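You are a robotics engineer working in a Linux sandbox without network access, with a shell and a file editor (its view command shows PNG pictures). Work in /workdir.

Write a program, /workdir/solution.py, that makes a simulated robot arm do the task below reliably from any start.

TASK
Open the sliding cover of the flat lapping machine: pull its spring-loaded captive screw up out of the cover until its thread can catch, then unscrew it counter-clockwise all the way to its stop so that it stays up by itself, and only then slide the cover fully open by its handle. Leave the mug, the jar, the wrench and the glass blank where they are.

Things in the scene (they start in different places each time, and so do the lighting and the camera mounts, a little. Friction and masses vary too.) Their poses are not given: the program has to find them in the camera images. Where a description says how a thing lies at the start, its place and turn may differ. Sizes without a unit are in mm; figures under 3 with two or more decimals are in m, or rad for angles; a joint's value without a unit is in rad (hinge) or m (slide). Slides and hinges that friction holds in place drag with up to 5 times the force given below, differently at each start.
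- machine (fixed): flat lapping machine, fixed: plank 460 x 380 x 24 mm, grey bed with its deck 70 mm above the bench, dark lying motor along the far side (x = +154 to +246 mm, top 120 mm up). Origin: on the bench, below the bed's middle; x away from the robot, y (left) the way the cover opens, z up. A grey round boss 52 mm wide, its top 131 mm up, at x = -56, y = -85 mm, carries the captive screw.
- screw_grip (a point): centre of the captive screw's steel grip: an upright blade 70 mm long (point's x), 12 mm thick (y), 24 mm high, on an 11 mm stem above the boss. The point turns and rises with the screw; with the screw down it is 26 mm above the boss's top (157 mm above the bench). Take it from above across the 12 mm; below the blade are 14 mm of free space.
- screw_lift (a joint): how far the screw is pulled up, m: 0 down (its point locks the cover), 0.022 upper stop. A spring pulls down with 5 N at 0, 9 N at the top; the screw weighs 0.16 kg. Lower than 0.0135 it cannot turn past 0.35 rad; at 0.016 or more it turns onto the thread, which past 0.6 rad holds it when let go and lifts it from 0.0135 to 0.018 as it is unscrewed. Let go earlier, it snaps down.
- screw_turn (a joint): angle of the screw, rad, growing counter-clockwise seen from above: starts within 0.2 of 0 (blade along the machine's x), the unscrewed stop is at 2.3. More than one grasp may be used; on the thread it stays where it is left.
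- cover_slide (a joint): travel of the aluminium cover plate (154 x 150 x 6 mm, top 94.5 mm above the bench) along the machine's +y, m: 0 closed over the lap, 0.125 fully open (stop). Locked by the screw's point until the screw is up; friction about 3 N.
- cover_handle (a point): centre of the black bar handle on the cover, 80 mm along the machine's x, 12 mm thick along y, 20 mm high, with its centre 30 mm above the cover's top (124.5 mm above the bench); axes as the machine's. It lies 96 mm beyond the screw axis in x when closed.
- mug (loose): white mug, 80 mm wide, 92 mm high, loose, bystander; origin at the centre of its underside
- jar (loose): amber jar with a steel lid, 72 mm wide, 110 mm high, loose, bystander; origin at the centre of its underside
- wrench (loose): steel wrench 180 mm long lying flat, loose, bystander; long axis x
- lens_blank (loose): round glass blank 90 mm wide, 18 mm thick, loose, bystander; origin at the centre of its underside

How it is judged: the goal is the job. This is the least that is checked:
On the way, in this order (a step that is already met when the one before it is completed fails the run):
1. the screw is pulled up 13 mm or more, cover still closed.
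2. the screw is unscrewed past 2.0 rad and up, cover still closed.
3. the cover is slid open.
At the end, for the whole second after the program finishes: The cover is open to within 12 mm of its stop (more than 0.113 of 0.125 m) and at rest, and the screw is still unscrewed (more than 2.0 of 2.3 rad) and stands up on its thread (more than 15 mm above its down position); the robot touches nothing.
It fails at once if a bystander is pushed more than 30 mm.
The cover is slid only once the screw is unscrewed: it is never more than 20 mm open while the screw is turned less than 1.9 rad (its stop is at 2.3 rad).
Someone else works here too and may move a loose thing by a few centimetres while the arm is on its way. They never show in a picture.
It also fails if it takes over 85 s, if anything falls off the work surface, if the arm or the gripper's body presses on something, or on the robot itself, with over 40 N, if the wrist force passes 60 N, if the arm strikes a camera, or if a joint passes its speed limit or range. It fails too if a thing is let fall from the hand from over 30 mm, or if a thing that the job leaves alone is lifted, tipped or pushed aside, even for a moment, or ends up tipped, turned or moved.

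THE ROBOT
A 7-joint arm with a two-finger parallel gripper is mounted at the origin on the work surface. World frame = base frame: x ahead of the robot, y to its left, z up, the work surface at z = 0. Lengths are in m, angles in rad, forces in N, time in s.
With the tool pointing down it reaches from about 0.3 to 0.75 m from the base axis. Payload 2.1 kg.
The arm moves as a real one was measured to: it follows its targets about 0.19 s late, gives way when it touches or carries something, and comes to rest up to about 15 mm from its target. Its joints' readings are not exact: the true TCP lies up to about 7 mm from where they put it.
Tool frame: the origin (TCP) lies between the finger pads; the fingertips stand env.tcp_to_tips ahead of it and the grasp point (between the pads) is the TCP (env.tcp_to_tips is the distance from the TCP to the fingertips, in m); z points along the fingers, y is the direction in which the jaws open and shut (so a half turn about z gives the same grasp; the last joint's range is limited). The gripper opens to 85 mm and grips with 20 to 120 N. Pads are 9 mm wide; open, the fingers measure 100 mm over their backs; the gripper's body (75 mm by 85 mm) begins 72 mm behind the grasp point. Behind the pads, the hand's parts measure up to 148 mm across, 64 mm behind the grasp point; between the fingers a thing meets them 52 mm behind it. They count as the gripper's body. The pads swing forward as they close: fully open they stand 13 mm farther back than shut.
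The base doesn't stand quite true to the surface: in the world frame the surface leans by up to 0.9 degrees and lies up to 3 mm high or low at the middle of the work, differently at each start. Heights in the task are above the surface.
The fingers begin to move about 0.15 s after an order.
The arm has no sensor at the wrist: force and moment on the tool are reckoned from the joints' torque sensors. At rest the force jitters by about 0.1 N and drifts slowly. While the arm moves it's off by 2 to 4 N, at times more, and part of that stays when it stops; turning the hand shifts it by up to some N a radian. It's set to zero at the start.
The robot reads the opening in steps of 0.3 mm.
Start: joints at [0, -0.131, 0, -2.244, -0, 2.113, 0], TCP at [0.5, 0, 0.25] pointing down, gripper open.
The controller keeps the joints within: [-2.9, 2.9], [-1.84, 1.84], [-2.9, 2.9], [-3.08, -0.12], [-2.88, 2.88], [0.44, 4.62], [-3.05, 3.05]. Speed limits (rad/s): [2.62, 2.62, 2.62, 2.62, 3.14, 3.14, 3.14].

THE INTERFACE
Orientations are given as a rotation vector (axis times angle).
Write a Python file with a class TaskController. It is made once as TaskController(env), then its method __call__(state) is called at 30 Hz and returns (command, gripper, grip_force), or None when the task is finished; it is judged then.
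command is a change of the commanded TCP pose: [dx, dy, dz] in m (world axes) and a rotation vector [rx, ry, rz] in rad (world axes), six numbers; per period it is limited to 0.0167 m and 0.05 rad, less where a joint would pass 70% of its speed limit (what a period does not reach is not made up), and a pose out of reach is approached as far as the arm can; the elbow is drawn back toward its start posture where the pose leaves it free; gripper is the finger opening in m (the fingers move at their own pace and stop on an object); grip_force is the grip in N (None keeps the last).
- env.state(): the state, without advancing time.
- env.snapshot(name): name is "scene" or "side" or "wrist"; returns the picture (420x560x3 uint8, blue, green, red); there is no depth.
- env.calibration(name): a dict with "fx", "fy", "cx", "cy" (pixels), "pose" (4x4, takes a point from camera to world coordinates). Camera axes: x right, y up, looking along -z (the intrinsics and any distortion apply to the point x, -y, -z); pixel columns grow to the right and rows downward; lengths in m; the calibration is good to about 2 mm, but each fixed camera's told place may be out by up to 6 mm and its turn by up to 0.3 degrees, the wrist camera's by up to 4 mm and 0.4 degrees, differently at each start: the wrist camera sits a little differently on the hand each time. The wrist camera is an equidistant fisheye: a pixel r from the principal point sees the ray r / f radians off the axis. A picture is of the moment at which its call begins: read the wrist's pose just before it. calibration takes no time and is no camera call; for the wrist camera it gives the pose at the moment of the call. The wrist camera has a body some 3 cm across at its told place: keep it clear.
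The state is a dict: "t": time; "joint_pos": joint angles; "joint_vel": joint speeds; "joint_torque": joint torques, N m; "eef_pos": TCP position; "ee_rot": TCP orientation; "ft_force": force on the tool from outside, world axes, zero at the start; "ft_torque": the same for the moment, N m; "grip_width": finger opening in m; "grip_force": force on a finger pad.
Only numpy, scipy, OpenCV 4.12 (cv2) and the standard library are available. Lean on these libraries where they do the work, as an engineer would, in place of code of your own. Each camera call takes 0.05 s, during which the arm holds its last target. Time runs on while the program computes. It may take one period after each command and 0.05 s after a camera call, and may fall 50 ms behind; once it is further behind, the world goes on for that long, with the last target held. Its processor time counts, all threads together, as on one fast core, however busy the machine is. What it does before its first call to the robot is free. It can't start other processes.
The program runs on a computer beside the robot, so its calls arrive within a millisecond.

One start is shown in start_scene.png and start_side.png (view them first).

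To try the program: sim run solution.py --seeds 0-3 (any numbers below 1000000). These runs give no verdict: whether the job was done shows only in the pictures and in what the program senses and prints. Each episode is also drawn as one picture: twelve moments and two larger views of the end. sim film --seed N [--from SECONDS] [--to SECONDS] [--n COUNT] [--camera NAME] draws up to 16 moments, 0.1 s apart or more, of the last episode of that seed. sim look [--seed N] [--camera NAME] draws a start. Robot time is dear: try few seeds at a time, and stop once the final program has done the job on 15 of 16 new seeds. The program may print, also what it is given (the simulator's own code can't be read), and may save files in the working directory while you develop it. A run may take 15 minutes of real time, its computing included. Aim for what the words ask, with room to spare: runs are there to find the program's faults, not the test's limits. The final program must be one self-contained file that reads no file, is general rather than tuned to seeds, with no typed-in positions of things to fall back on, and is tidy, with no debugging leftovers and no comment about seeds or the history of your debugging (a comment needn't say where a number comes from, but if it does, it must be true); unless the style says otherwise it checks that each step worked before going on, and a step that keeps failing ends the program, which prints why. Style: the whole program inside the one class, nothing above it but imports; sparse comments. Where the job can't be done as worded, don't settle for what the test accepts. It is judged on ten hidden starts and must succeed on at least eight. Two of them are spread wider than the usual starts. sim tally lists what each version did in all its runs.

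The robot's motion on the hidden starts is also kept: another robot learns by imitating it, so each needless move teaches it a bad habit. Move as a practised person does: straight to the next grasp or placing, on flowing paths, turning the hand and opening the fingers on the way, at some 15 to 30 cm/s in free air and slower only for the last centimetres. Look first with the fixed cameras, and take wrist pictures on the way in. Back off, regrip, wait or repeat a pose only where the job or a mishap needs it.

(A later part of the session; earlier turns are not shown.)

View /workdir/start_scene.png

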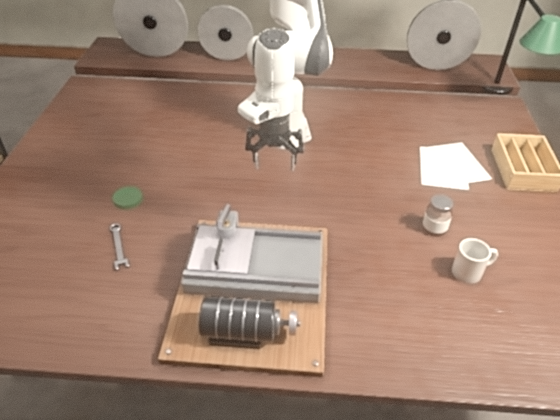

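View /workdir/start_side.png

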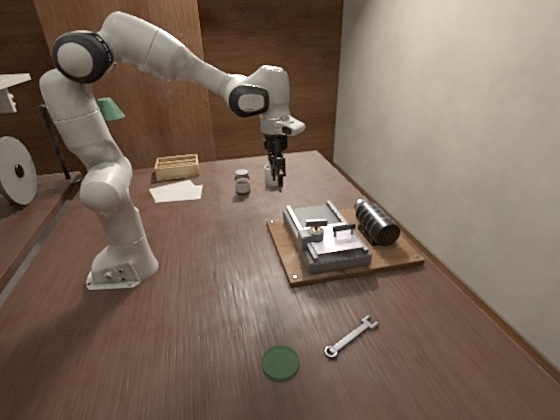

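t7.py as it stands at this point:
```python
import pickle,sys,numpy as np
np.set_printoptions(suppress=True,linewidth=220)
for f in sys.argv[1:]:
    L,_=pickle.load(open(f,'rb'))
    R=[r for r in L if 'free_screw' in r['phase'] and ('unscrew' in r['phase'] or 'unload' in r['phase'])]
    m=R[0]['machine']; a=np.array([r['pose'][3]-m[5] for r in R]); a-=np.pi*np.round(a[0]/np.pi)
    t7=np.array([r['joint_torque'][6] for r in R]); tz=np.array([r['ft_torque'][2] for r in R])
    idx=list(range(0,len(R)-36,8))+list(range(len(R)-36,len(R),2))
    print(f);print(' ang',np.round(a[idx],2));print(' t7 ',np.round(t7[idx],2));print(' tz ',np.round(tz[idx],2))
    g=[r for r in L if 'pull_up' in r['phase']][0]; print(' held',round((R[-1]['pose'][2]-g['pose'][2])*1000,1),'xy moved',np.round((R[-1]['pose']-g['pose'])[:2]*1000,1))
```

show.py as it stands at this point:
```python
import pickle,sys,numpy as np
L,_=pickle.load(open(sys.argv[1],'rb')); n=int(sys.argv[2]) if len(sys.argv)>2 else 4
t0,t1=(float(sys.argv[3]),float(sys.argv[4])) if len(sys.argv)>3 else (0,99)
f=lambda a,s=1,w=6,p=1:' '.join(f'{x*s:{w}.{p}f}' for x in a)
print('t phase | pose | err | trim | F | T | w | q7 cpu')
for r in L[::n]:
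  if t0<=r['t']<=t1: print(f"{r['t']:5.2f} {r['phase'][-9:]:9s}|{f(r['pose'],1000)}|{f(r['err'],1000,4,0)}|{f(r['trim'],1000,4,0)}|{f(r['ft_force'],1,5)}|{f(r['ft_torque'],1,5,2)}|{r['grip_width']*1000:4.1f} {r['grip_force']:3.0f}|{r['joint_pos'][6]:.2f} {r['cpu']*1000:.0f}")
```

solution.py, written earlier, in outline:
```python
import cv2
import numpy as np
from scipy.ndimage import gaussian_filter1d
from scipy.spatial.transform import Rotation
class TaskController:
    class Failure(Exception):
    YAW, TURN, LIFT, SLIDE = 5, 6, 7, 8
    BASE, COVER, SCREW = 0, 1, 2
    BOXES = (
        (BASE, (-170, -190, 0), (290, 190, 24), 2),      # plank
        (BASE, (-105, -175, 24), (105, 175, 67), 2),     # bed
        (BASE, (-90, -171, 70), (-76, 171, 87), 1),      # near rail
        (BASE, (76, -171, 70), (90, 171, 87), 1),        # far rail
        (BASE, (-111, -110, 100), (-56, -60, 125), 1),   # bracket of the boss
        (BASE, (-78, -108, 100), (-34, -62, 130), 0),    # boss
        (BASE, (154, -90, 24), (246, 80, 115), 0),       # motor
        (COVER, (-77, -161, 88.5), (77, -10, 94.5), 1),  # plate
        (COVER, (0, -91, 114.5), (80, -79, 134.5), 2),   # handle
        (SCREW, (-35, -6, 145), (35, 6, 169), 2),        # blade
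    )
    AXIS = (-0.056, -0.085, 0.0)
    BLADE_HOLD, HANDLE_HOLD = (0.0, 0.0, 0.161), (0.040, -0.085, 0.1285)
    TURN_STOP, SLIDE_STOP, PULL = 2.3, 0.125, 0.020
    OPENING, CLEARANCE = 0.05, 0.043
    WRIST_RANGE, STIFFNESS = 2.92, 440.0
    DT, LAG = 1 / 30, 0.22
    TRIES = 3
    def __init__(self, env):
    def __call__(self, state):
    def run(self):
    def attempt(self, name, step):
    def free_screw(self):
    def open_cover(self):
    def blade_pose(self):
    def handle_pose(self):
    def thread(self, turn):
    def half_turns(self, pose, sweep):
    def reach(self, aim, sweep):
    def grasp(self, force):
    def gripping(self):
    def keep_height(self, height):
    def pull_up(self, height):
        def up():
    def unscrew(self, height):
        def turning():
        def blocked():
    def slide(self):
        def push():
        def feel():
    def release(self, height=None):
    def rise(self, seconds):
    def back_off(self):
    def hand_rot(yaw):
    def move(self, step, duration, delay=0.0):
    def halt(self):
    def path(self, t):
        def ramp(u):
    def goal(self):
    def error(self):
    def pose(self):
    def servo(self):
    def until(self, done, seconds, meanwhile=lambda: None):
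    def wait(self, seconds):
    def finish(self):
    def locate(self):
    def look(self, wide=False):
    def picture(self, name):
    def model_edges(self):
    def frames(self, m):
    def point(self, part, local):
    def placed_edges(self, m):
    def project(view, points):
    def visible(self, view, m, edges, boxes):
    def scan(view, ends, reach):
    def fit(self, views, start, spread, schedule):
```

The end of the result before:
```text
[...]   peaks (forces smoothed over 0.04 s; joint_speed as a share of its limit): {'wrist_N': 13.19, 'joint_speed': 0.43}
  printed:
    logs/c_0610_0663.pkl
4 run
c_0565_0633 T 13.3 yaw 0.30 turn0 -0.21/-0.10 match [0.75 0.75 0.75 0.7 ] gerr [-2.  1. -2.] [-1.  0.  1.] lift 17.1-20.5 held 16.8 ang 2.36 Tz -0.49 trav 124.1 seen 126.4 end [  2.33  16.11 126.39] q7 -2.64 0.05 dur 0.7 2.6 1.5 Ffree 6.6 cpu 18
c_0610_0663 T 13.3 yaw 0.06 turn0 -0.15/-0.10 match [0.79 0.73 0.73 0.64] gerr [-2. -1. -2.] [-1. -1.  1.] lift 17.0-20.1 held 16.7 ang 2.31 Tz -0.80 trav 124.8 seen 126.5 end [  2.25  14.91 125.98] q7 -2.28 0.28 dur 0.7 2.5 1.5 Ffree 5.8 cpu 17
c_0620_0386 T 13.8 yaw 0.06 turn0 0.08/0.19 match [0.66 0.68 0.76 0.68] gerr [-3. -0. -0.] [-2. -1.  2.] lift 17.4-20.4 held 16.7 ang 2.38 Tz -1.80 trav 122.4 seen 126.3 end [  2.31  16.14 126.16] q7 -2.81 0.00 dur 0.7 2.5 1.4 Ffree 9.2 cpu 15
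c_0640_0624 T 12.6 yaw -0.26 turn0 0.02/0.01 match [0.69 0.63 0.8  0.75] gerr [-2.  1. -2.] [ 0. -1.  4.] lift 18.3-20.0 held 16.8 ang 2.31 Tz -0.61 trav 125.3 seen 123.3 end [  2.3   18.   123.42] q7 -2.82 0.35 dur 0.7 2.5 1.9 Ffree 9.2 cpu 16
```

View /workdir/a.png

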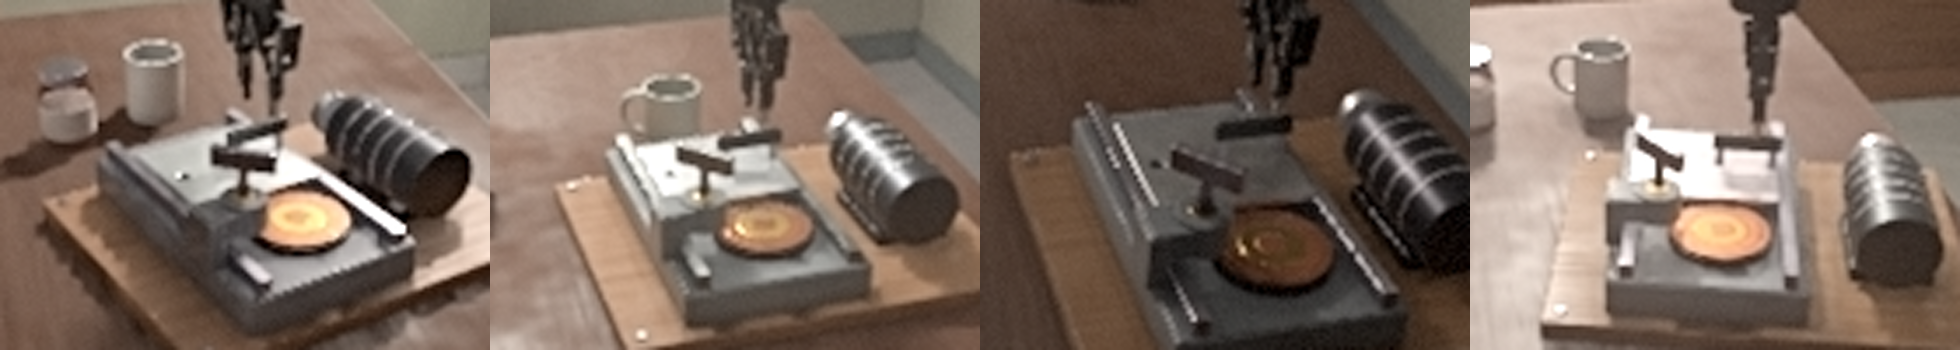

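```bash
cd /workdir; python3 t7.py logs/c_*; python3 show.py logs/c_0620_0386.pkl 3 | cut -c1-175
```

```bash
cd /workdir; cat > bl.py <<'E'
import pickle,sys,numpy as np,cv2,glob
from solution import TaskController as T
class Env:
    def state(s): return {'eef_pos':np.zeros(3)}
c=T(Env()); ims=[]
for f in sorted(glob.glob('logs/[bc]_*')):
    L,P=pickle.load(open(f,'rb'))
    for n,t,v,m0 in [p for p in P if p[0]=='wrist'][:2]:
        m=([r for r in L if r['t']>=t])[0]['machine'].copy(); tt=m[6]; m[6]=0; c.machine=m
        X,Y=np.mgrid[-.05:.05:.00025,-.035:.035:.00025]
        rot,o=c.frames(m); W=np.dstack([X,Y,X*0+.168])@rot[2].T+o[2]
        im=cv2.remap(v['image'],c.project(v,W).astype(np.float32),None,cv2.INTER_CUBIC)
        for s in(-1,1):
          for e in (-1,1):
            x,y=.035*e*np.cos(tt)-s*.006*np.sin(tt),.035*e*np.sin(tt)+s*.006*np.cos(tt)
            cv2.circle(im,(int((y+.035)/.00025),int((x+.05)/.00025)),2,(0,0,255),-1)
        cv2.putText(im,f'{tt:.2f}',(5,20),0,.7,(255,0,0),2); ims.append(im)
cv2.imwrite('b.png',np.vstack([np.hstack(ims[i:i+8]) for i in range(0,len(ims),8)]))
E
python3 bl.py
```

View /workdir/b.png

```text
logs/c_0565_0633.pkl
 ang [-0.11 -0.1   0.04  0.34  0.67  1.    1.12  1.21  1.29  1.37  1.46  1.54  1.62  1.71  1.79  1.87  1.96  2.04  2.11  2.18  2.23  2.28  2.31  2.34]
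 t7  [-0.1  -0.32 -0.11 -0.23 -0.04  0.2   0.12 -0.01  0.06 -0.15 -0.21 -0.17 -0.18 -0.06 -0.25 -0.05 -0.06  0.01 -0.04  0.01 -0.1  -0.17 -0.11 -0.39]
 tz  [ 0.13  0.15  0.41  0.23  0.36  0.64  0.52  0.4   0.51  0.25  0.23  0.25  0.23  0.34  0.18  0.36  0.37  0.33  0.29  0.3   0.16  0.15  0.19 -0.02]
 held 20.5 xy moved [ 0.2 -0.3]
logs/c_0610_0663.pkl
 ang [-0.11 -0.1   0.04  0.33  0.66  1.    1.08  1.16  1.25  1.33  1.41  1.5   1.58  1.66  1.75  1.83  1.91  1.99  2.07  2.14  2.2   2.25  2.29]
 t7  [-0.37 -0.51 -0.57 -0.47 -0.53 -0.47 -0.38 -0.44 -0.45 -0.38 -0.37 -0.43 -0.41 -0.31 -0.37 -0.47 -0.49 -0.43 -0.35 -0.26 -0.3  -0.38 -0.45]
 tz  [-0.02 -0.09 -0.06 -0.05 -0.11 -0.04  0.04 -0.03 -0.    0.04  0.07 -0.    0.01  0.11  0.04  0.01 -0.06 -0.05  0.    0.04  0.02 -0.08 -0.21]
 held 19.2 xy moved [-4.   1.7]
logs/c_0620_0386.pkl
 ang [0.19 0.19 0.33 0.62 0.95 1.29 1.37 1.45 1.54 1.62 1.7  1.79 1.87 1.95 2.03 2.1  2.17 2.23 2.27 2.31 2.34 2.36 2.37]
 t7  [-0.6  -0.78 -1.09 -1.14 -1.32 -1.48 -1.49 -1.48 -1.32 -1.44 -1.47 -1.55 -1.32 -1.22 -1.34 -1.33 -1.27 -1.08 -0.88 -1.   -1.34 -1.38 -1.62]
 tz  [-0.25 -0.34 -0.53 -0.73 -0.83 -0.99 -1.04 -1.   -0.92 -0.98 -1.   -1.09 -0.86 -0.77 -0.89 -0.94 -0.9  -0.73 -0.55 -0.61 -0.95 -1.03 -1.21]
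 held 19.4 xy moved [-5.9  1.2]
logs/c_0640_0624.pkl
 ang [0.01 0.01 0.13 0.43 0.76 1.05 1.13 1.22 1.3  1.38 1.47 1.55 1.63 1.72 1.8  1.88 1.96 2.04 2.11 2.18 2.23 2.27 2.3 ]
 t7  [ 0.33 -0.46 -0.66 -0.38 -0.36 -0.29 -0.24 -0.29 -0.19 -0.23 -0.23 -0.23 -0.21 -0.23 -0.2  -0.25 -0.15 -0.18 -0.11 -0.14 -0.09 -0.08 -0.34]
 tz  [ 0.01 -0.01 -0.12  0.04  0.08  0.14  0.17  0.14  0.24  0.17  0.19  0.15  0.23  0.17  0.19  0.2   0.22  0.19  0.2   0.15  0.19  0.2  -0.05]
 held 19.7 xy moved [-1.3  1. ]
t phase | pose | err | trim | F | T | w | q7 cpu
 0.00          | 500.5   -0.0  251.0    0.0|   0    0    0    0    2   -0|   0    0    0    0    0   -0|  0.0   0.0   0.0| 0.00  0.00  0.00|85.3   0|-0.00 382
 0.57 ach/until| 500.5    0.0  251.0    0.0|   0   -0    0    0    2   -0|   0   -0    0    0    0   -0|  0.1   0.2   0.1|-0.00 -0.00  0.01|85.3   0|-0.00 0
 0.68 ach/until| 500.5    0.0  251.0    0.0|   0   -0   -0    0    2   -0|   0   -0   -0    0    1   -0|  0.1   0.1  -0.1|-0.02  0.00 -0.00|83.7   0|-0.00 0
 0.78 ach/until| 500.5   -0.2  251.0   -0.4|   0    0   -0   -0    2    0|   0    0   -0   -0    1    0| -0.1   0.3   0.2|-0.01  0.06 -0.03|69.2   0|-0.00 0
 0.88 ach/until| 500.5   -2.9  250.8   -0.7|   1    0   -0   -1    1    3|   0    0   -0   -0    1    0| -0.2   2.2   0.6| 0.17  0.14 -0.19|54.1   0|-0.01 0
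 0.97 ach/until| 501.6  -11.5  250.1    5.4|   3    1   -1   -2    0    2|   0    0   -0   -0    1    1| -1.9   1.6  -0.5| 0.24  0.19 -0.26|50.1   0|-0.03 0
 1.07 ach/until| 505.0  -27.7  248.9   16.1|   4    2   -2   -4   -1    3|   0    0   -0   -0    1    1| -1.9   2.3   0.2| 0.28  0.26 -0.37|50.1   0|-0.07 0
 1.18 ach/until| 511.0  -50.0  246.9   29.4|   6    3   -3   -5   -0    5|   1    0   -1   -0    1    2| -1.5   1.1   1.8|-0.10  0.41 -0.30|50.1   0|-0.13 0
 1.27 ach/until| 518.4  -75.2  243.9   44.5|   7    5   -3   -4    0    7|   1    0   -1   -0    1    3| -1.7   2.0  -0.5| 0.37  0.21 -0.47|50.1   0|-0.19 0
 1.38 ach/until| 526.2 -100.5  240.1   61.5|   7    7   -3   -2   -0    7|   1    0   -1   -0    1    4| -1.5   1.3   1.4| 0.02  0.35 -0.38|50.1   0|-0.25 0
 1.48 ach/until| 534.0 -125.0  236.1   80.3|   8    8   -2    3   -2    6|   1    0   -1   -0    1    5| -2.1   1.8   1.2| 0.11  0.42 -0.51|50.1   0|-0.31 0
 1.57 ach/until| 542.1 -148.7  232.2   99.7|   8    8   -2    8   -3    4|   1    0   -1   -0    1    6| -1.4   1.4   1.1| 0.11  0.33 -0.41|50.1   0|-0.37 0
 1.68 ach/until| 550.0 -170.4  228.1  116.6|   8    7   -1   12   -3    4|   2    0   -2   -0    1    6| -1.1  -0.4  -0.4| 0.07  0.12 -0.22|50.1   0|-0.42 0
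 1.82 ach/until| 559.4 -193.8  221.0  133.9|   8    4    0   14   -5    5|   2    0   -2    0    1    7| -2.5   0.3   0.3| 0.11  0.37 -0.55|50.1   0|-0.47 1
 1.93 ach/until| 563.0 -201.2  215.9  139.9|   7    2    1   14   -8    6|   3    0   -2    0    1    8| -1.8   0.4   0.8| 0.03  0.34 -0.44|50.1   0|-0.49 0
 2.02 ach/until| 565.2 -203.4  209.9  146.6|   6    1    2   14  -12    2|   4    0   -2    1    1    9| -1.3   0.0   0.8|-0.05  0.25 -0.27|50.1   0|-0.50 0
 2.12 ach/until| 567.3 -203.2  202.7  163.5|   4    1    2   14  -13  -12|   5    1   -1    1    0    8| -2.5   1.2   1.2| 0.01  0.44 -0.48|50.1   0|-0.51 0
 2.23 ach/until| 569.9 -202.3  194.6  193.6|   1    0    1   15  -13  -20|   5    1   -1    1   -0    5| -2.6   0.5   1.3|-0.09  0.45 -0.46|50.1   0|-0.54 0
 2.33 ach/until| 572.4 -201.7  185.8  223.4|  -1   -0    0   14  -14   -9|   5    1   -1    2   -0    4| -1.7  -0.2   0.8|-0.17  0.33 -0.29|50.1   0|-0.57 0
 2.42 ach/until| 573.7 -201.8  177.3  240.5|  -3    0   -0   14  -14    5|   4    1   -1    2   -1    4| -1.9   0.3   0.6|-0.06  0.35 -0.37|50.1   0|-0.58 0
 2.52 ach/until| 574.0 -202.2  170.7  247.3|  -3    1    0   13  -16    7|   4    1   -1    3   -1    5| -0.3  -0.0   0.5|-0.16  0.09 -0.05|50.1   0|-0.59 0
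 2.62 ach/until| 573.8 -202.5  167.1  250.5|  -3    1    0   13  -17    4|   3    1   -1    4   -3    6| -0.7   0.5   0.5|-0.08  0.20 -0.19|50.1   0|-0.59 0
 2.73 asp/until| 573.6 -202.7  166.1  252.4|  -3    1   -0   12  -17    2|   3    1   -1    4   -4    6| -0.5   0.9   1.3|-0.11  0.19 -0.17|50.1   0|-0.60 0
 2.83 asp/until| 573.8 -203.0  166.1  253.7|  -3    1   -0   11  -15    1|   3    1   -1    4   -4    6| -0.8   0.5   1.0|-0.08  0.16 -0.15|50.1   0|-0.60 0
 2.92 asp/until| 573.9 -203.0  166.1  254.1|  -3    2   -0   10  -15    1|   3    1   -1    4   -4    6| -0.6   0.6   1.1|-0.10  0.16 -0.14|39.2   0|-0.60 0
 3.02 asp/until| 574.0 -202.9  166.1  254.2|  -3    1   -0    9  -14    1|   3    1   -1    4   -4    6| -0.4   0.6   1.1|-0.08  0.12 -0.11|24.1   0|-0.60 0
 3.12 asp/until| 574.2 -201.3  166.3  254.0|  -3   -0   -0    6  -14    1|   3    1   -1    4   -4    6| -7.1  -2.8   9.0|-1.61  2.47  0.01| 9.8  57|-0.60 0
 3.23 _up/until| 573.8 -201.5  166.5  254.1|  -3    0   -1    5  -13    1|   3    1   -1    4   -4    6| -1.7  -0.1   3.7|-0.39  0.51 -0.01| 8.2 102|-0.60 0
 3.33 _up/until| 573.8 -201.6  166.5  253.9|  -3    0   -1    4  -12    1|   3    1   -1    4   -4    6| -1.2   0.1   2.8|-0.22  0.39  0.02| 8.2 102|-0.60 0
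 3.42 _up/until| 573.8 -201.6  166.6  253.7|  -3    0   -1    4  -12    1|   3    1   -1    4   -4    6| -0.6  -0.2  -0.8|-0.24  0.18  0.06| 8.2 102|-0.60 0
 3.52 _up/until| 573.9 -201.7  166.9  253.5|  -3    0    3    3  -11    1|   3    1   -1    4   -4    6|  0.2  -0.5  -6.5|-0.35 -0.12  0.08| 8.2 101|-0.60 0
 3.62 _up/until| 574.0 -201.7  168.7  253.3|  -3    0   12    3  -10    2|   3    1   -1    4   -4    6| -1.5  -0.8  -8.4|-0.21  0.22  0.01| 8.2 101|-0.60 0
 3.73 _up/until| 574.0 -201.7  174.7  252.9|  -3    0   21    2   -9    2|   3    1   -1    4   -4    6| -2.1   0.3  -9.3|-0.04  0.31 -0.25| 8.2 101|-0.60 0
 3.83 _up/until| 573.9 -201.7  182.1  252.5|  -3    0   24    1   -7    2|   3    1   -1    4   -4    6| -1.7  -0.9 -10.8|-0.09  0.15 -0.12| 8.2 101|-0.60 0
 3.92 rew/until| 573.9 -201.7  186.3  252.2|  -3    0   25    1   -5    3|   3    1   -1    4   -4    6| -1.7   0.3 -12.1| 0.14  0.07 -0.24| 8.2 101|-0.60 0
 4.03 rew/until| 573.9 -201.7  186.9  252.5|  -3    0   24    1   -4    2|   3    1   -1    4   -4    6| -1.1   0.2 -12.6| 0.13 -0.04 -0.27| 8.2 101|-0.60 0
 4.12 rew/until| 573.9 -201.7  186.9  258.9|  -3    0   24    0   -4   -4|   3    1   -1    4   -4    6| -1.3  -0.0 -12.4| 0.04  0.04 -0.34| 8.2 101|-0.61 0
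 4.22 rew/until| 573.9 -201.6  186.9  283.2|  -3    0   24   -1   -3  -15|   3    1   -1    4   -4    6| -0.9  -0.6 -11.8|-0.11  0.10 -0.32| 8.2 101|-0.63 1
 4.33 rew/until| 573.9 -201.5  186.8  337.9|  -3   -0   24   -2   -3  -27|   3    1   -1    4   -4    6| -2.3  -0.9 -11.0|-0.34  0.35 -0.45| 8.2 101|-0.69 0
 4.42 rew/until| 573.8 -201.2  186.7  423.5|  -3   -0   24   -5   -3  -33|   3    1   -1    4   -4    6| -2.8  -1.4 -10.8|-0.50  0.48 -0.47| 8.2 101|-0.77 0
 4.53 rew/until| 573.6 -200.9  186.5  530.4|  -3   -1   24   -7   -3  -29|   3    1   -1    4   -4    6| -3.4  -2.0 -10.3|-0.65  0.63 -0.56| 8.2 101|-0.88 0
 4.62 rew/until| 573.4 -200.6  186.4  647.7|  -3   -1   24  -10   -4  -22|   3    1   -1    4   -4    6| -4.7  -0.9 -10.4|-0.52  0.87 -0.79| 8.2 101|-1.00 0
 4.72 rew/until| 573.1 -200.3  186.3  769.5|  -2   -1   25  -11   -4  -19|   3    1   -1    4   -4    6| -4.9  -0.9 -10.9|-0.46  0.94 -0.78| 8.2 101|-1.12 0
 4.83 rew/until| 572.8 -200.0  186.2  893.1|  -2   -2   25  -12   -5  -17|   3    1   -1    4   -4    6| -5.6   0.1 -10.6|-0.38  1.07 -0.81| 8.2 101|-1.24 0
 4.92 rew/until| 572.5 -199.7  186.0 1017.5|  -2   -2   25  -13   -7  -17|   3    1   -1    4   -4    6| -5.7  -1.5 -10.2|-0.67  1.07 -0.83| 8.2 101|-1.36 1
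 5.03 rew/until| 572.1 -199.5  185.9 1142.1|  -1   -2   25  -14   -8  -16|   3    1   -1    4   -4    6| -7.2  -1.1  -9.0|-0.77  1.23 -0.97| 8.2 101|-1.48 0
 5.12 rew/until| 571.7 -199.3  185.8 1267.0|  -1   -2   26  -15   -9  -16|   3    1   -1    4   -4    6| -6.6  -2.1 -10.2|-0.77  1.28 -0.93| 8.2 101|-1.61 0
 5.22 rew/until| 571.3 -199.2  185.7 1391.8|  -0   -2   26  -16  -11  -16|   3    1   -1    4   -4    6| -8.1  -2.3  -9.6|-0.88  1.44 -1.09| 8.2 101|-1.73 0
 5.33 rew/until| 570.8 -199.2  185.7 1516.7|  -0   -2   26  -16  -12  -16|   3    1   -1    4   -4    6| -8.5  -2.0  -8.9|-0.92  1.41 -1.00| 8.2 101|-1.85 1
 5.42 rew/until| 570.4 -199.2  185.6 1641.6|   0   -2   27  -17  -13  -16|   3    1   -1    4   -4    6| -7.5  -1.7  -8.7|-0.89  1.27 -0.80| 8.2 101|-1.98 0
 5.53 rew/until| 569.9 -199.2  185.5 1766.5|   1   -2   27  -17  -15  -16|   3    1   -1    4   -4    6| -8.7  -3.0  -8.6|-1.12  1.41 -1.00| 8.2 101|-2.10 0
 5.62 rew/until| 569.5 -199.3  185.5 1891.4|   1   -2   27  -18  -16  -16|   3    1   -1    4   -4    6| -7.4  -3.5  -9.3|-1.13  1.32 -0.89| 8.2 101|-2.23 0
 5.72 rew/until| 569.1 -199.5  185.5 2015.6|   2   -2   28  -18  -17  -15|   3    1   -1    4   -4    6| -8.3  -3.0  -9.2|-1.10  1.42 -0.77| 8.2 101|-2.35 0
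 5.83 rew/until| 568.7 -199.7  185.5 2133.1|   2   -2   28  -18  -18   -8|   3    1   -1    4   -4    6| -9.2  -5.0  -9.7|-1.37  1.59 -1.00| 8.2 101|-2.47 0
 5.92 rew/until| 568.4 -200.0  185.5 2234.6|   2   -2   28  -18  -19    3|   3    1   -1    4   -4    6| -8.2  -5.0  -9.5|-1.39  1.39 -0.90| 8.2 101|-2.57 0
 6.03 rew/until| 568.2 -200.2  185.5 2314.1|   3   -1   29  -18  -19   14|   3    1   -1    4   -4    6| -8.5  -3.5 -10.7|-1.19  1.61 -0.56| 8.2 101|-2.65 0
 6.12 rew/until| 568.0 -200.3  185.5 2371.7|   3   -1   29  -18  -20   18|   3    1   -1    4   -4    6| -8.1  -4.1  -9.8|-1.25  1.30 -0.61| 8.2 101|-2.70 0
 6.22 rew/until| 567.9 -200.3  185.7 2410.7|   3   -1   29  -18  -20   20|   3    1   -1    4   -4    6| -7.3  -4.3 -10.2|-1.24  1.27 -1.00| 8.2 102|-2.74 1
 6.33 rew/until| 567.9 -200.4  185.9 2438.1|   3   -1   29  -18  -20   25|   3    1   -1    4   -4    6| -7.4  -3.9 -10.1|-1.18  1.29 -1.21| 8.2 104|-2.77 0
 6.42 ase/until| 567.8 -200.4  186.1 2462.2|   3   -1   29  -17  -20   92|   3    1   -1    4   -4    6| -8.4  -4.8 -10.6|-1.34  1.50 -1.57| 8.2 106|-2.79 0
 6.53 ase/until| 567.8 -200.4  186.2 2481.2|   3   -1   29  -17  -20   73|   3    1   -1    4   -4    6| -9.1  -4.7 -10.8|-1.29  1.70 -1.74| 8.2 109|-2.81 0
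 6.62 ase/until| 567.4 -200.3  185.8 2481.3|   3   -1   29  -18  -21   73|   3    1   -1    4   -4    6| -4.9  -6.1 -10.3|-1.65  0.45 -1.80| 8.2 109|-2.81 0
 6.72 ase/until| 567.6 -200.4  183.6 2461.2|   2   -1   23  -17  -19   66|   3    1   -1    4   -4    6| -7.9  -4.6   2.0|-1.07  1.51 -1.50| 8.2 108|-2.79 0
 6.83 ase/until| 567.5 -200.4  183.6 2448.1|   1   -0    5  -18  -18   20|   3    1   -1    4   -4    6| -7.2  -4.6   1.1|-1.23  1.37 -1.32| 8.2 106|-2.78 0
 6.92 ase/until| 567.5 -200.4  183.6 2444.4|   0   -0    1  -18  -18   10|   3    1   -1    4   -4    6| -7.0  -4.3   1.4|-1.10  1.30 -1.28| 8.2 106|-2.78 0
 7.03 ase/until| 567.5 -200.2  183.3 2443.8|   0   -0    1  -18  -18   10|   3    1   -1    4   -4    6| -5.7  -4.7  -0.0|-0.84  0.75 -0.54|14.3   0|-2.78 0
 7.12 ise/until| 569.0 -199.7  183.4 2445.5|  -1   -1    1  -16  -13    9|   3    1   -1    1   -6    8| -6.2  -5.1   0.4|-0.89  0.87 -0.61|29.1   0|-2.78 0
 7.22 ise/until| 570.1 -199.0  183.7 2447.2|  -2   -1    1  -15  -11    7|   3    1   -1   -2   -9   10| -6.5  -5.4   0.5|-0.94  0.85 -0.68|44.3   0|-2.78 0
 7.33 ise/until| 570.9 -198.5  184.1 2448.4|  -3   -2    1  -15   -9    6|   2    0   -1   -4  -10   11| -6.4  -5.0   0.3|-0.86  0.78 -0.63|50.1   0|-2.78 0
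 7.42 ach/until| 571.6 -198.5  187.0 2449.8|  -4   -2    1  -13   -4    5|   1   -0   -1   -4  -10   12| -5.0  -4.7  -1.2|-0.87  0.78 -0.65|50.1   0|-2.78 0
 7.53 ach/until| 573.5 -199.3  195.1 2450.8|  -6   -1    4   -7    8    4|   0   -0   -1   -4  -10   13| -4.8  -5.3  -1.3|-0.95  0.83 -0.73|50.1   0|-2.78 0
 7.62 ach/until| 574.3 -200.3  206.8 2450.2|  -6   -0    6   -2   16    4|  -1   -0   -1   -4  -10   13| -4.4  -4.7   0.2|-0.81  0.64 -0.67|50.1   0|-2.78 0
 7.72 ach/until| 574.1 -201.7  217.9 2432.4|  -6    1    5    2   21    7|  -2   -0   -1   -4   -9   14| -5.0  -3.6   0.4|-0.65  0.79 -0.45|50.1   0|-2.76 0
 7.83 ach/until| 574.3 -202.7  224.4 2376.3|  -4    2    3    5   25   17|  -3    0   -0   -4   -8   14| -5.4  -3.8  -0.4|-0.66  1.00 -0.48|50.1   0|-2.71 0
 7.92 ach/until| 575.4 -202.5  226.4 2285.0|  -2    2    1    7   26   22|  -3    1   -0   -4   -6   15| -5.8  -4.9  -0.2|-0.79  0.92 -0.79|50.1   0|-2.61 0
 8.03 ach/until| 577.1 -201.2  227.3 2170.3|   2    1    0    9   25   18|  -3    1   -0   -3   -5   15| -6.8  -4.6  -0.8|-0.74  1.16 -0.89|50.1   0|-2.50 0
 8.12 ach/until| 580.5 -199.5  228.1 2044.6|   4   -0   -1   10   23    9|  -3    1   -0   -3   -4   15| -7.7  -5.0  -0.2|-0.81  1.18 -1.15|50.1   0|-2.37 0
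 8.22 ach/until| 585.2 -198.5  228.5 1914.1|   5   -1   -1   12   22    5|  -2    1   -0   -2   -2   15| -6.5  -3.7  -0.1|-0.63  0.99 -1.02|50.1   0|-2.23 0
 8.32 ach/until| 590.6 -198.2  228.4 1781.5|   5   -1   -1   13   21    2|  -2    1   -1   -2   -2   15| -7.3  -2.1   0.2|-0.38  1.10 -0.91|50.1   0|-2.09 0
 8.43 ach/until| 596.3 -198.5  228.1 1647.6|   5   -0   -1   15   19    1|  -2    1   -1   -1   -1   15| -6.4  -1.0   0.4|-0.28  0.90 -0.80|50.1   0|-1.96 0
 8.53 ach/until| 602.0 -198.7  227.6 1512.9|   5    0   -0   15   18    1|  -2    1   -1   -0    0   15| -6.6  -1.4   0.4|-0.34  0.92 -0.97|50.1   0|-1.82 0
 8.62 ach/until| 607.8 -198.8  227.2 1378.0|   4    1    0   14   17    1|  -2    1   -1    0    1   15| -6.4  -0.7   0.4|-0.19  0.94 -0.92|50.1   0|-1.69 0
 8.72 ach/until| 613.6 -198.6  227.0 1242.9|   4    1    0   13   16    1|  -1    1   -1    1    2   15| -5.5  -1.0   0.8|-0.31  0.79 -0.93|50.1   0|-1.55 0
 8.82 ach/until| 619.4 -198.3  227.0 1107.9|   4    1    0   12   16    1|  -1    1   -1    1    2   15| -5.8  -0.7   0.2|-0.21  0.88 -1.00|50.1   0|-1.42 0
 8.93 ach/until| 625.2 -197.9  227.1  972.9|   4    1    0   11   15    1|  -1    1   -1    2    3   15| -5.3  -0.4  -0.1|-0.07  0.82 -0.90|50.1   0|-1.29 0
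 9.03 ach/until| 631.0 -197.4  227.2  837.9|   3    0   -0   10   14    1|  -1    1   -1    2    4   16| -4.1   0.8   0.1| 0.09  0.68 -0.72|50.1   0|-1.15 0
 9.12 ach/until| 636.7 -197.0  227.3  702.9|   3    0   -0   10   14    1|  -1    1   -1    3    4   16| -3.7  -0.3  -0.7| 0.07  0.62 -0.68|50.1   0|-1.02 0
 9.22 ach/until| 642.4 -196.7  227.4  567.9|   3    0   -0    9   13    1|  -1    1   -1    3    5   16| -3.5  -1.4   0.4|-0.30  0.56 -0.58|50.1   0|-0.88 0
 9.32 ach/until| 648.0 -196.4  227.4  434.7|   3    0   -0    8   12   -1|  -0    1   -1    4    6   16| -3.4  -0.9  -0.5|-0.05  0.54 -0.59|50.1   0|-0.75 0
 9.43 ach/until| 653.4 -196.1  227.2  313.5|   3    0   -0    8   12  -13|  -0    2   -1    4    6   15| -2.0  -1.3   0.5|-0.29  0.36 -0.27|50.1   0|-0.63 0
 9.53 ver/reach| 658.1 -195.9  226.9  217.8|   3    0    0    9   11  -30|  -0    2   -1    5    7   15| -2.6  -0.5   0.7|-0.19  0.46 -0.39|50.1   0|-0.53 13
 9.68 ach/until| 663.1 -195.8  224.9  136.7|   2    0    1   10   10  -49|   0    2   -1    6    8   13| -2.1   0.3   1.5|-0.16  0.45 -0.37|50.1   0|-0.45 1
 9.78 ach/until| 663.5 -195.7  220.5  113.8|   3    0    2    8    5  -48|   1    2   -1    6    8    8| -1.6  -0.0   1.4|-0.18  0.35 -0.18|50.1   0|-0.43 0
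 9.88 ach/until| 662.2 -195.3  211.4  102.0|   4   -0    2    5   -7  -38|   1    2   -1    6    8    1| -1.9   0.7   1.9|-0.08  0.42 -0.33|50.1   0|-0.42 0
 9.97 ach/until| 662.9 -195.8  197.8   93.4|   3    0    1    4  -13  -29|   2    2   -1    6    8   -6| -1.4   1.7   1.5| 0.13  0.27 -0.38|50.1   0|-0.41 0
10.07 ach/until| 664.3 -196.7  179.9   85.8|   2    1    1    6  -16  -22|   3    2   -1    6    8  -11| -1.4   1.7   2.2|-0.03  0.38 -0.41|50.1   0|-0.40 0
10.18 ach/until| 665.0 -197.1  161.0   79.6|   1    2    2    7  -19  -15|   3    2   -1    6    8  -14| -1.5  -0.2   1.6|-0.33  0.42 -0.23|50.1   0|-0.40 0
10.28 ach/until| 665.2 -196.6  145.2   74.6|   0    1    3    8  -22  -11|   3    2   -1    6    7  -16| -0.1  -0.2   0.1|-0.21  0.11  0.00|50.1   0|-0.39 0
10.38 ach/until| 665.5 -195.7  135.4   70.8|  -0    0    3    8  -25   -7|   3    3   -1    6    7  -18| -2.0  -0.7   0.3|-0.28  0.39 -0.21|50.1   0|-0.38 0
10.47 asp/until| 665.9 -195.0  131.9   67.6|  -1   -1    2    6  -25   -4|   3    2   -1    7    6  -19| -1.6  -0.2   0.8|-0.24  0.39 -0.24|50.1   0|-0.38 0
10.57 asp/until| 666.4 -194.8  132.0   65.1|  -1   -1    1    5  -23   -1|   3    2   -1    7    6  -19| -1.8  -0.3   1.5|-0.27  0.40 -0.26|50.1   0|-0.38 0
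10.68 asp/until| 666.7 -194.8  132.0   63.4|  -1   -1    1    3  -21    1|   3    2   -1    7    6  -19| -2.4  -0.2   1.6|-0.28  0.50 -0.35|44.0   0|-0.38 0
10.78 asp/until| 666.8 -194.8  131.9   62.2|  -1   -1    1    1  -21    2|   3    2   -1    7    6  -19| -2.7  -0.2   1.4|-0.27  0.56 -0.40|29.1   0|-0.38 0
10.88 asp/until| 666.9 -194.6  131.8   61.4|  -2   -1    2   -0  -20    3|   3    2   -1    7    6  -19| -3.3  -5.8   2.7|-2.40  0.71 -0.34|14.0   5|-0.37 0
10.97 ide/until| 667.0 -195.5  132.1   60.3|  -2   -0    1   -1  -18    4|   3    2   -1    7    6  -19| -3.7   0.2   1.8|-0.03  0.66 -0.41| 9.5  61|-0.37 0
11.07 ide/until| 667.0 -195.4  132.0   60.0|  -2   -0    1   -2  -18    4|   3    2   -1    7    6  -19| -4.3  -1.0   1.6|-0.54  0.85 -0.36| 9.5  61|-0.37 0
11.18 ide/until| 667.0 -195.3  132.0   59.2|  -2   -0    1   -3  -18    5|   3    2   -1    7    6  -19| -4.6  -2.3   1.8|-0.88  0.93 -0.33| 9.5  61|-0.37 0
11.28 ide/until| 667.1 -195.1  132.0   57.7|  -2    1    1   -3  -18    6|   3    2   -1    7    6  -19| -4.9  -4.5   1.6|-1.47  1.04 -0.25| 9.5  61|-0.37 0
11.38 ide/until| 667.1 -194.8  132.0   55.9|  -2    6    1    1  -18    8|   3    2   -1    7    6  -19| -4.7  -7.9   1.9|-2.22  1.04 -0.21| 9.5  61|-0.37 1
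11.47 ide/until| 666.9 -191.5  132.0   53.7|  -3   12    1    3  -18   10|   3    2   -1    7    6  -19| -4.2  -8.8   2.1|-2.36  0.98 -0.03| 9.5  61|-0.35 0
11.57 ide/until| 666.5 -182.7  132.0   52.8|  -3   17    1    4  -18   11|   3    2   -1    7    6  -19| -3.3 -10.4   1.0|-2.44  0.84  0.22| 9.5  61|-0.34 0
11.68 ide/until| 665.7 -169.5  132.0   52.8|  -3   18    1    5  -20   11|   3    2   -1    7    6  -19| -3.7 -10.9   2.2|-2.76  1.04  0.29| 9.5  61|-0.32 0
11.78 ide/until| 664.7 -153.7  132.0   53.4|  -3   17    1    5  -22   11|   3    2   -1    7    6  -19| -3.6  -9.4   2.3|-2.56  1.01  0.19| 9.5  61|-0.29 0
11.88 ide/until| 663.7 -137.2  132.0   53.8|  -3   16    1    5  -23   10|   3    2   -1    7    6  -19| -5.3  -9.8   0.6|-2.41  1.06  0.00| 9.5  61|-0.27 0
11.97 ide/until| 662.8 -121.1  132.0   54.0|  -3   15    1    5  -24   10|   3    2   -1    7    6  -19| -5.2  -8.9   1.3|-2.36  1.03 -0.05| 9.5  61|-0.24 0
12.07 ide/until| 661.8 -105.3  132.1   54.0|  -3   14    1    5  -24   10|   3    2   -1    7    6  -19| -4.9 -10.2   2.0|-2.64  1.07  0.06| 9.5  61|-0.22 1
12.18 ide/until| 660.9  -90.2  132.1   54.2|  -3   14    1    4  -24   10|   3    2   -1    7    6  -19| -3.9 -10.1   1.1|-2.47  0.79  0.22| 9.5  61|-0.19 0
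12.28 ide/until| 660.1  -77.0  132.1   54.7|  -3   15    1    4  -24    9|   3    2   -1    7    6  -19| -2.8  -9.2   1.9|-2.52  0.70  0.34| 9.5  61|-0.17 0
12.38 ase/until| 659.7  -70.1  132.1   56.2|  -4   25    1   10  -23    8|   3    2   -1    7    6  -19| -4.1 -13.2   5.6|-3.74  1.09  0.19| 9.5  62|-0.16 0
12.47 ase/until| 659.7  -70.1  132.1   54.3|  -4   25    1   12  -21   10|   3    2   -1    7    6  -19| -3.2 -12.3   3.3|-3.21  0.82  0.19| 9.5  62|-0.15 1
12.57 ase/until| 659.6  -70.6  132.1   53.6|  -4   25    1   12  -21   10|   3    2   -1    7    6  -19| -2.3  -6.5   3.3|-1.60  0.64  0.18| 9.5  61|-0.15 0
12.68 ase/until| 659.6  -70.9  132.1   52.8|  -3   19    0   12  -21    9|   3    2   -1    7    6  -19| -1.7  -2.5   3.1|-0.49  0.47  0.18| 9.5  61|-0.15 0
12.78 ase/until| 659.6  -70.9  132.1   51.6|  -0    4    0   10  -21    5|   3    2   -1    7    6  -19| -1.4  -2.4   2.8|-0.39  0.43  0.22| 9.5  61|-0.15 0
12.88 ase/until| 659.6  -70.9  132.1   51.2|   0    1   -0   10  -21    4|   3    2   -1    7    6  -19| -1.4  -2.3   2.8|-0.38  0.43  0.20| 9.5  61|-0.15 0
12.97 ise/until| 659.6  -71.0  131.8   51.0|   0    1    0   10  -21    4|   3    3   -1    7    5  -18| -0.9  -1.9   1.8|-0.52  0.30  0.07|20.4   0|-0.15 1
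13.07 ise/until| 659.8  -71.1  131.9   51.0|  -0    1    0   10  -20    4|   3    3   -0    9    1  -18| -1.1  -1.7   1.6|-0.43  0.27  0.03|35.5   0|-0.15 0
13.18 ise/until| 660.4  -71.0  132.0   51.1|  -1    1    0   10  -18    4|   3    3   -0   11   -2  -17| -1.0  -1.6   1.1|-0.35  0.22  0.02|49.3   0|-0.15 0
13.28 ise/until| 660.9  -70.9  132.8   50.8|  -1    1    0    9  -16    4|   2    3   -0   12   -3  -16| -1.0  -1.8   0.0|-0.35  0.19  0.05|50.1   0|-0.15 0
13.38 ise/until| 662.5  -71.0  137.4   50.2|  -3    1    1    9   -8    5|   2    3   -0   12   -4  -15| -1.5  -0.2  -1.9| 0.10  0.13 -0.19|50.1   0|-0.15 0
13.47 ise/until| 665.8  -71.4  147.5   49.8|  -6    1    3   10    6    5|   1    3   -0   12   -4  -14| -1.5  -0.4  -1.8| 0.17  0.04 -0.18|50.1   0|-0.15 0
13.57 until    | 667.1  -71.4  159.7   49.6|  -7    1    5   10   15    6|  -0    4   -0   12   -3  -13| -1.4  -2.0  -0.1|-0.25  0.19 -0.01|50.1   0|-0.15 11
13.72 until    | 666.7  -71.1  172.5   49.7|  -7    1    2   10   21    5|  -2    4   -0   13   -2  -12| -0.1  -0.7  -0.3| 0.08 -0.08  0.06|50.1   0|-0.15 0
13.82          | 666.5  -70.8  175.1   49.9|  -7    1   -0   10   23    5|  -3    4   -0   13   -1  -11| -1.1  -0.5  -0.1| 0.00  0.14 -0.10|50.1   0|-0.15 0
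```

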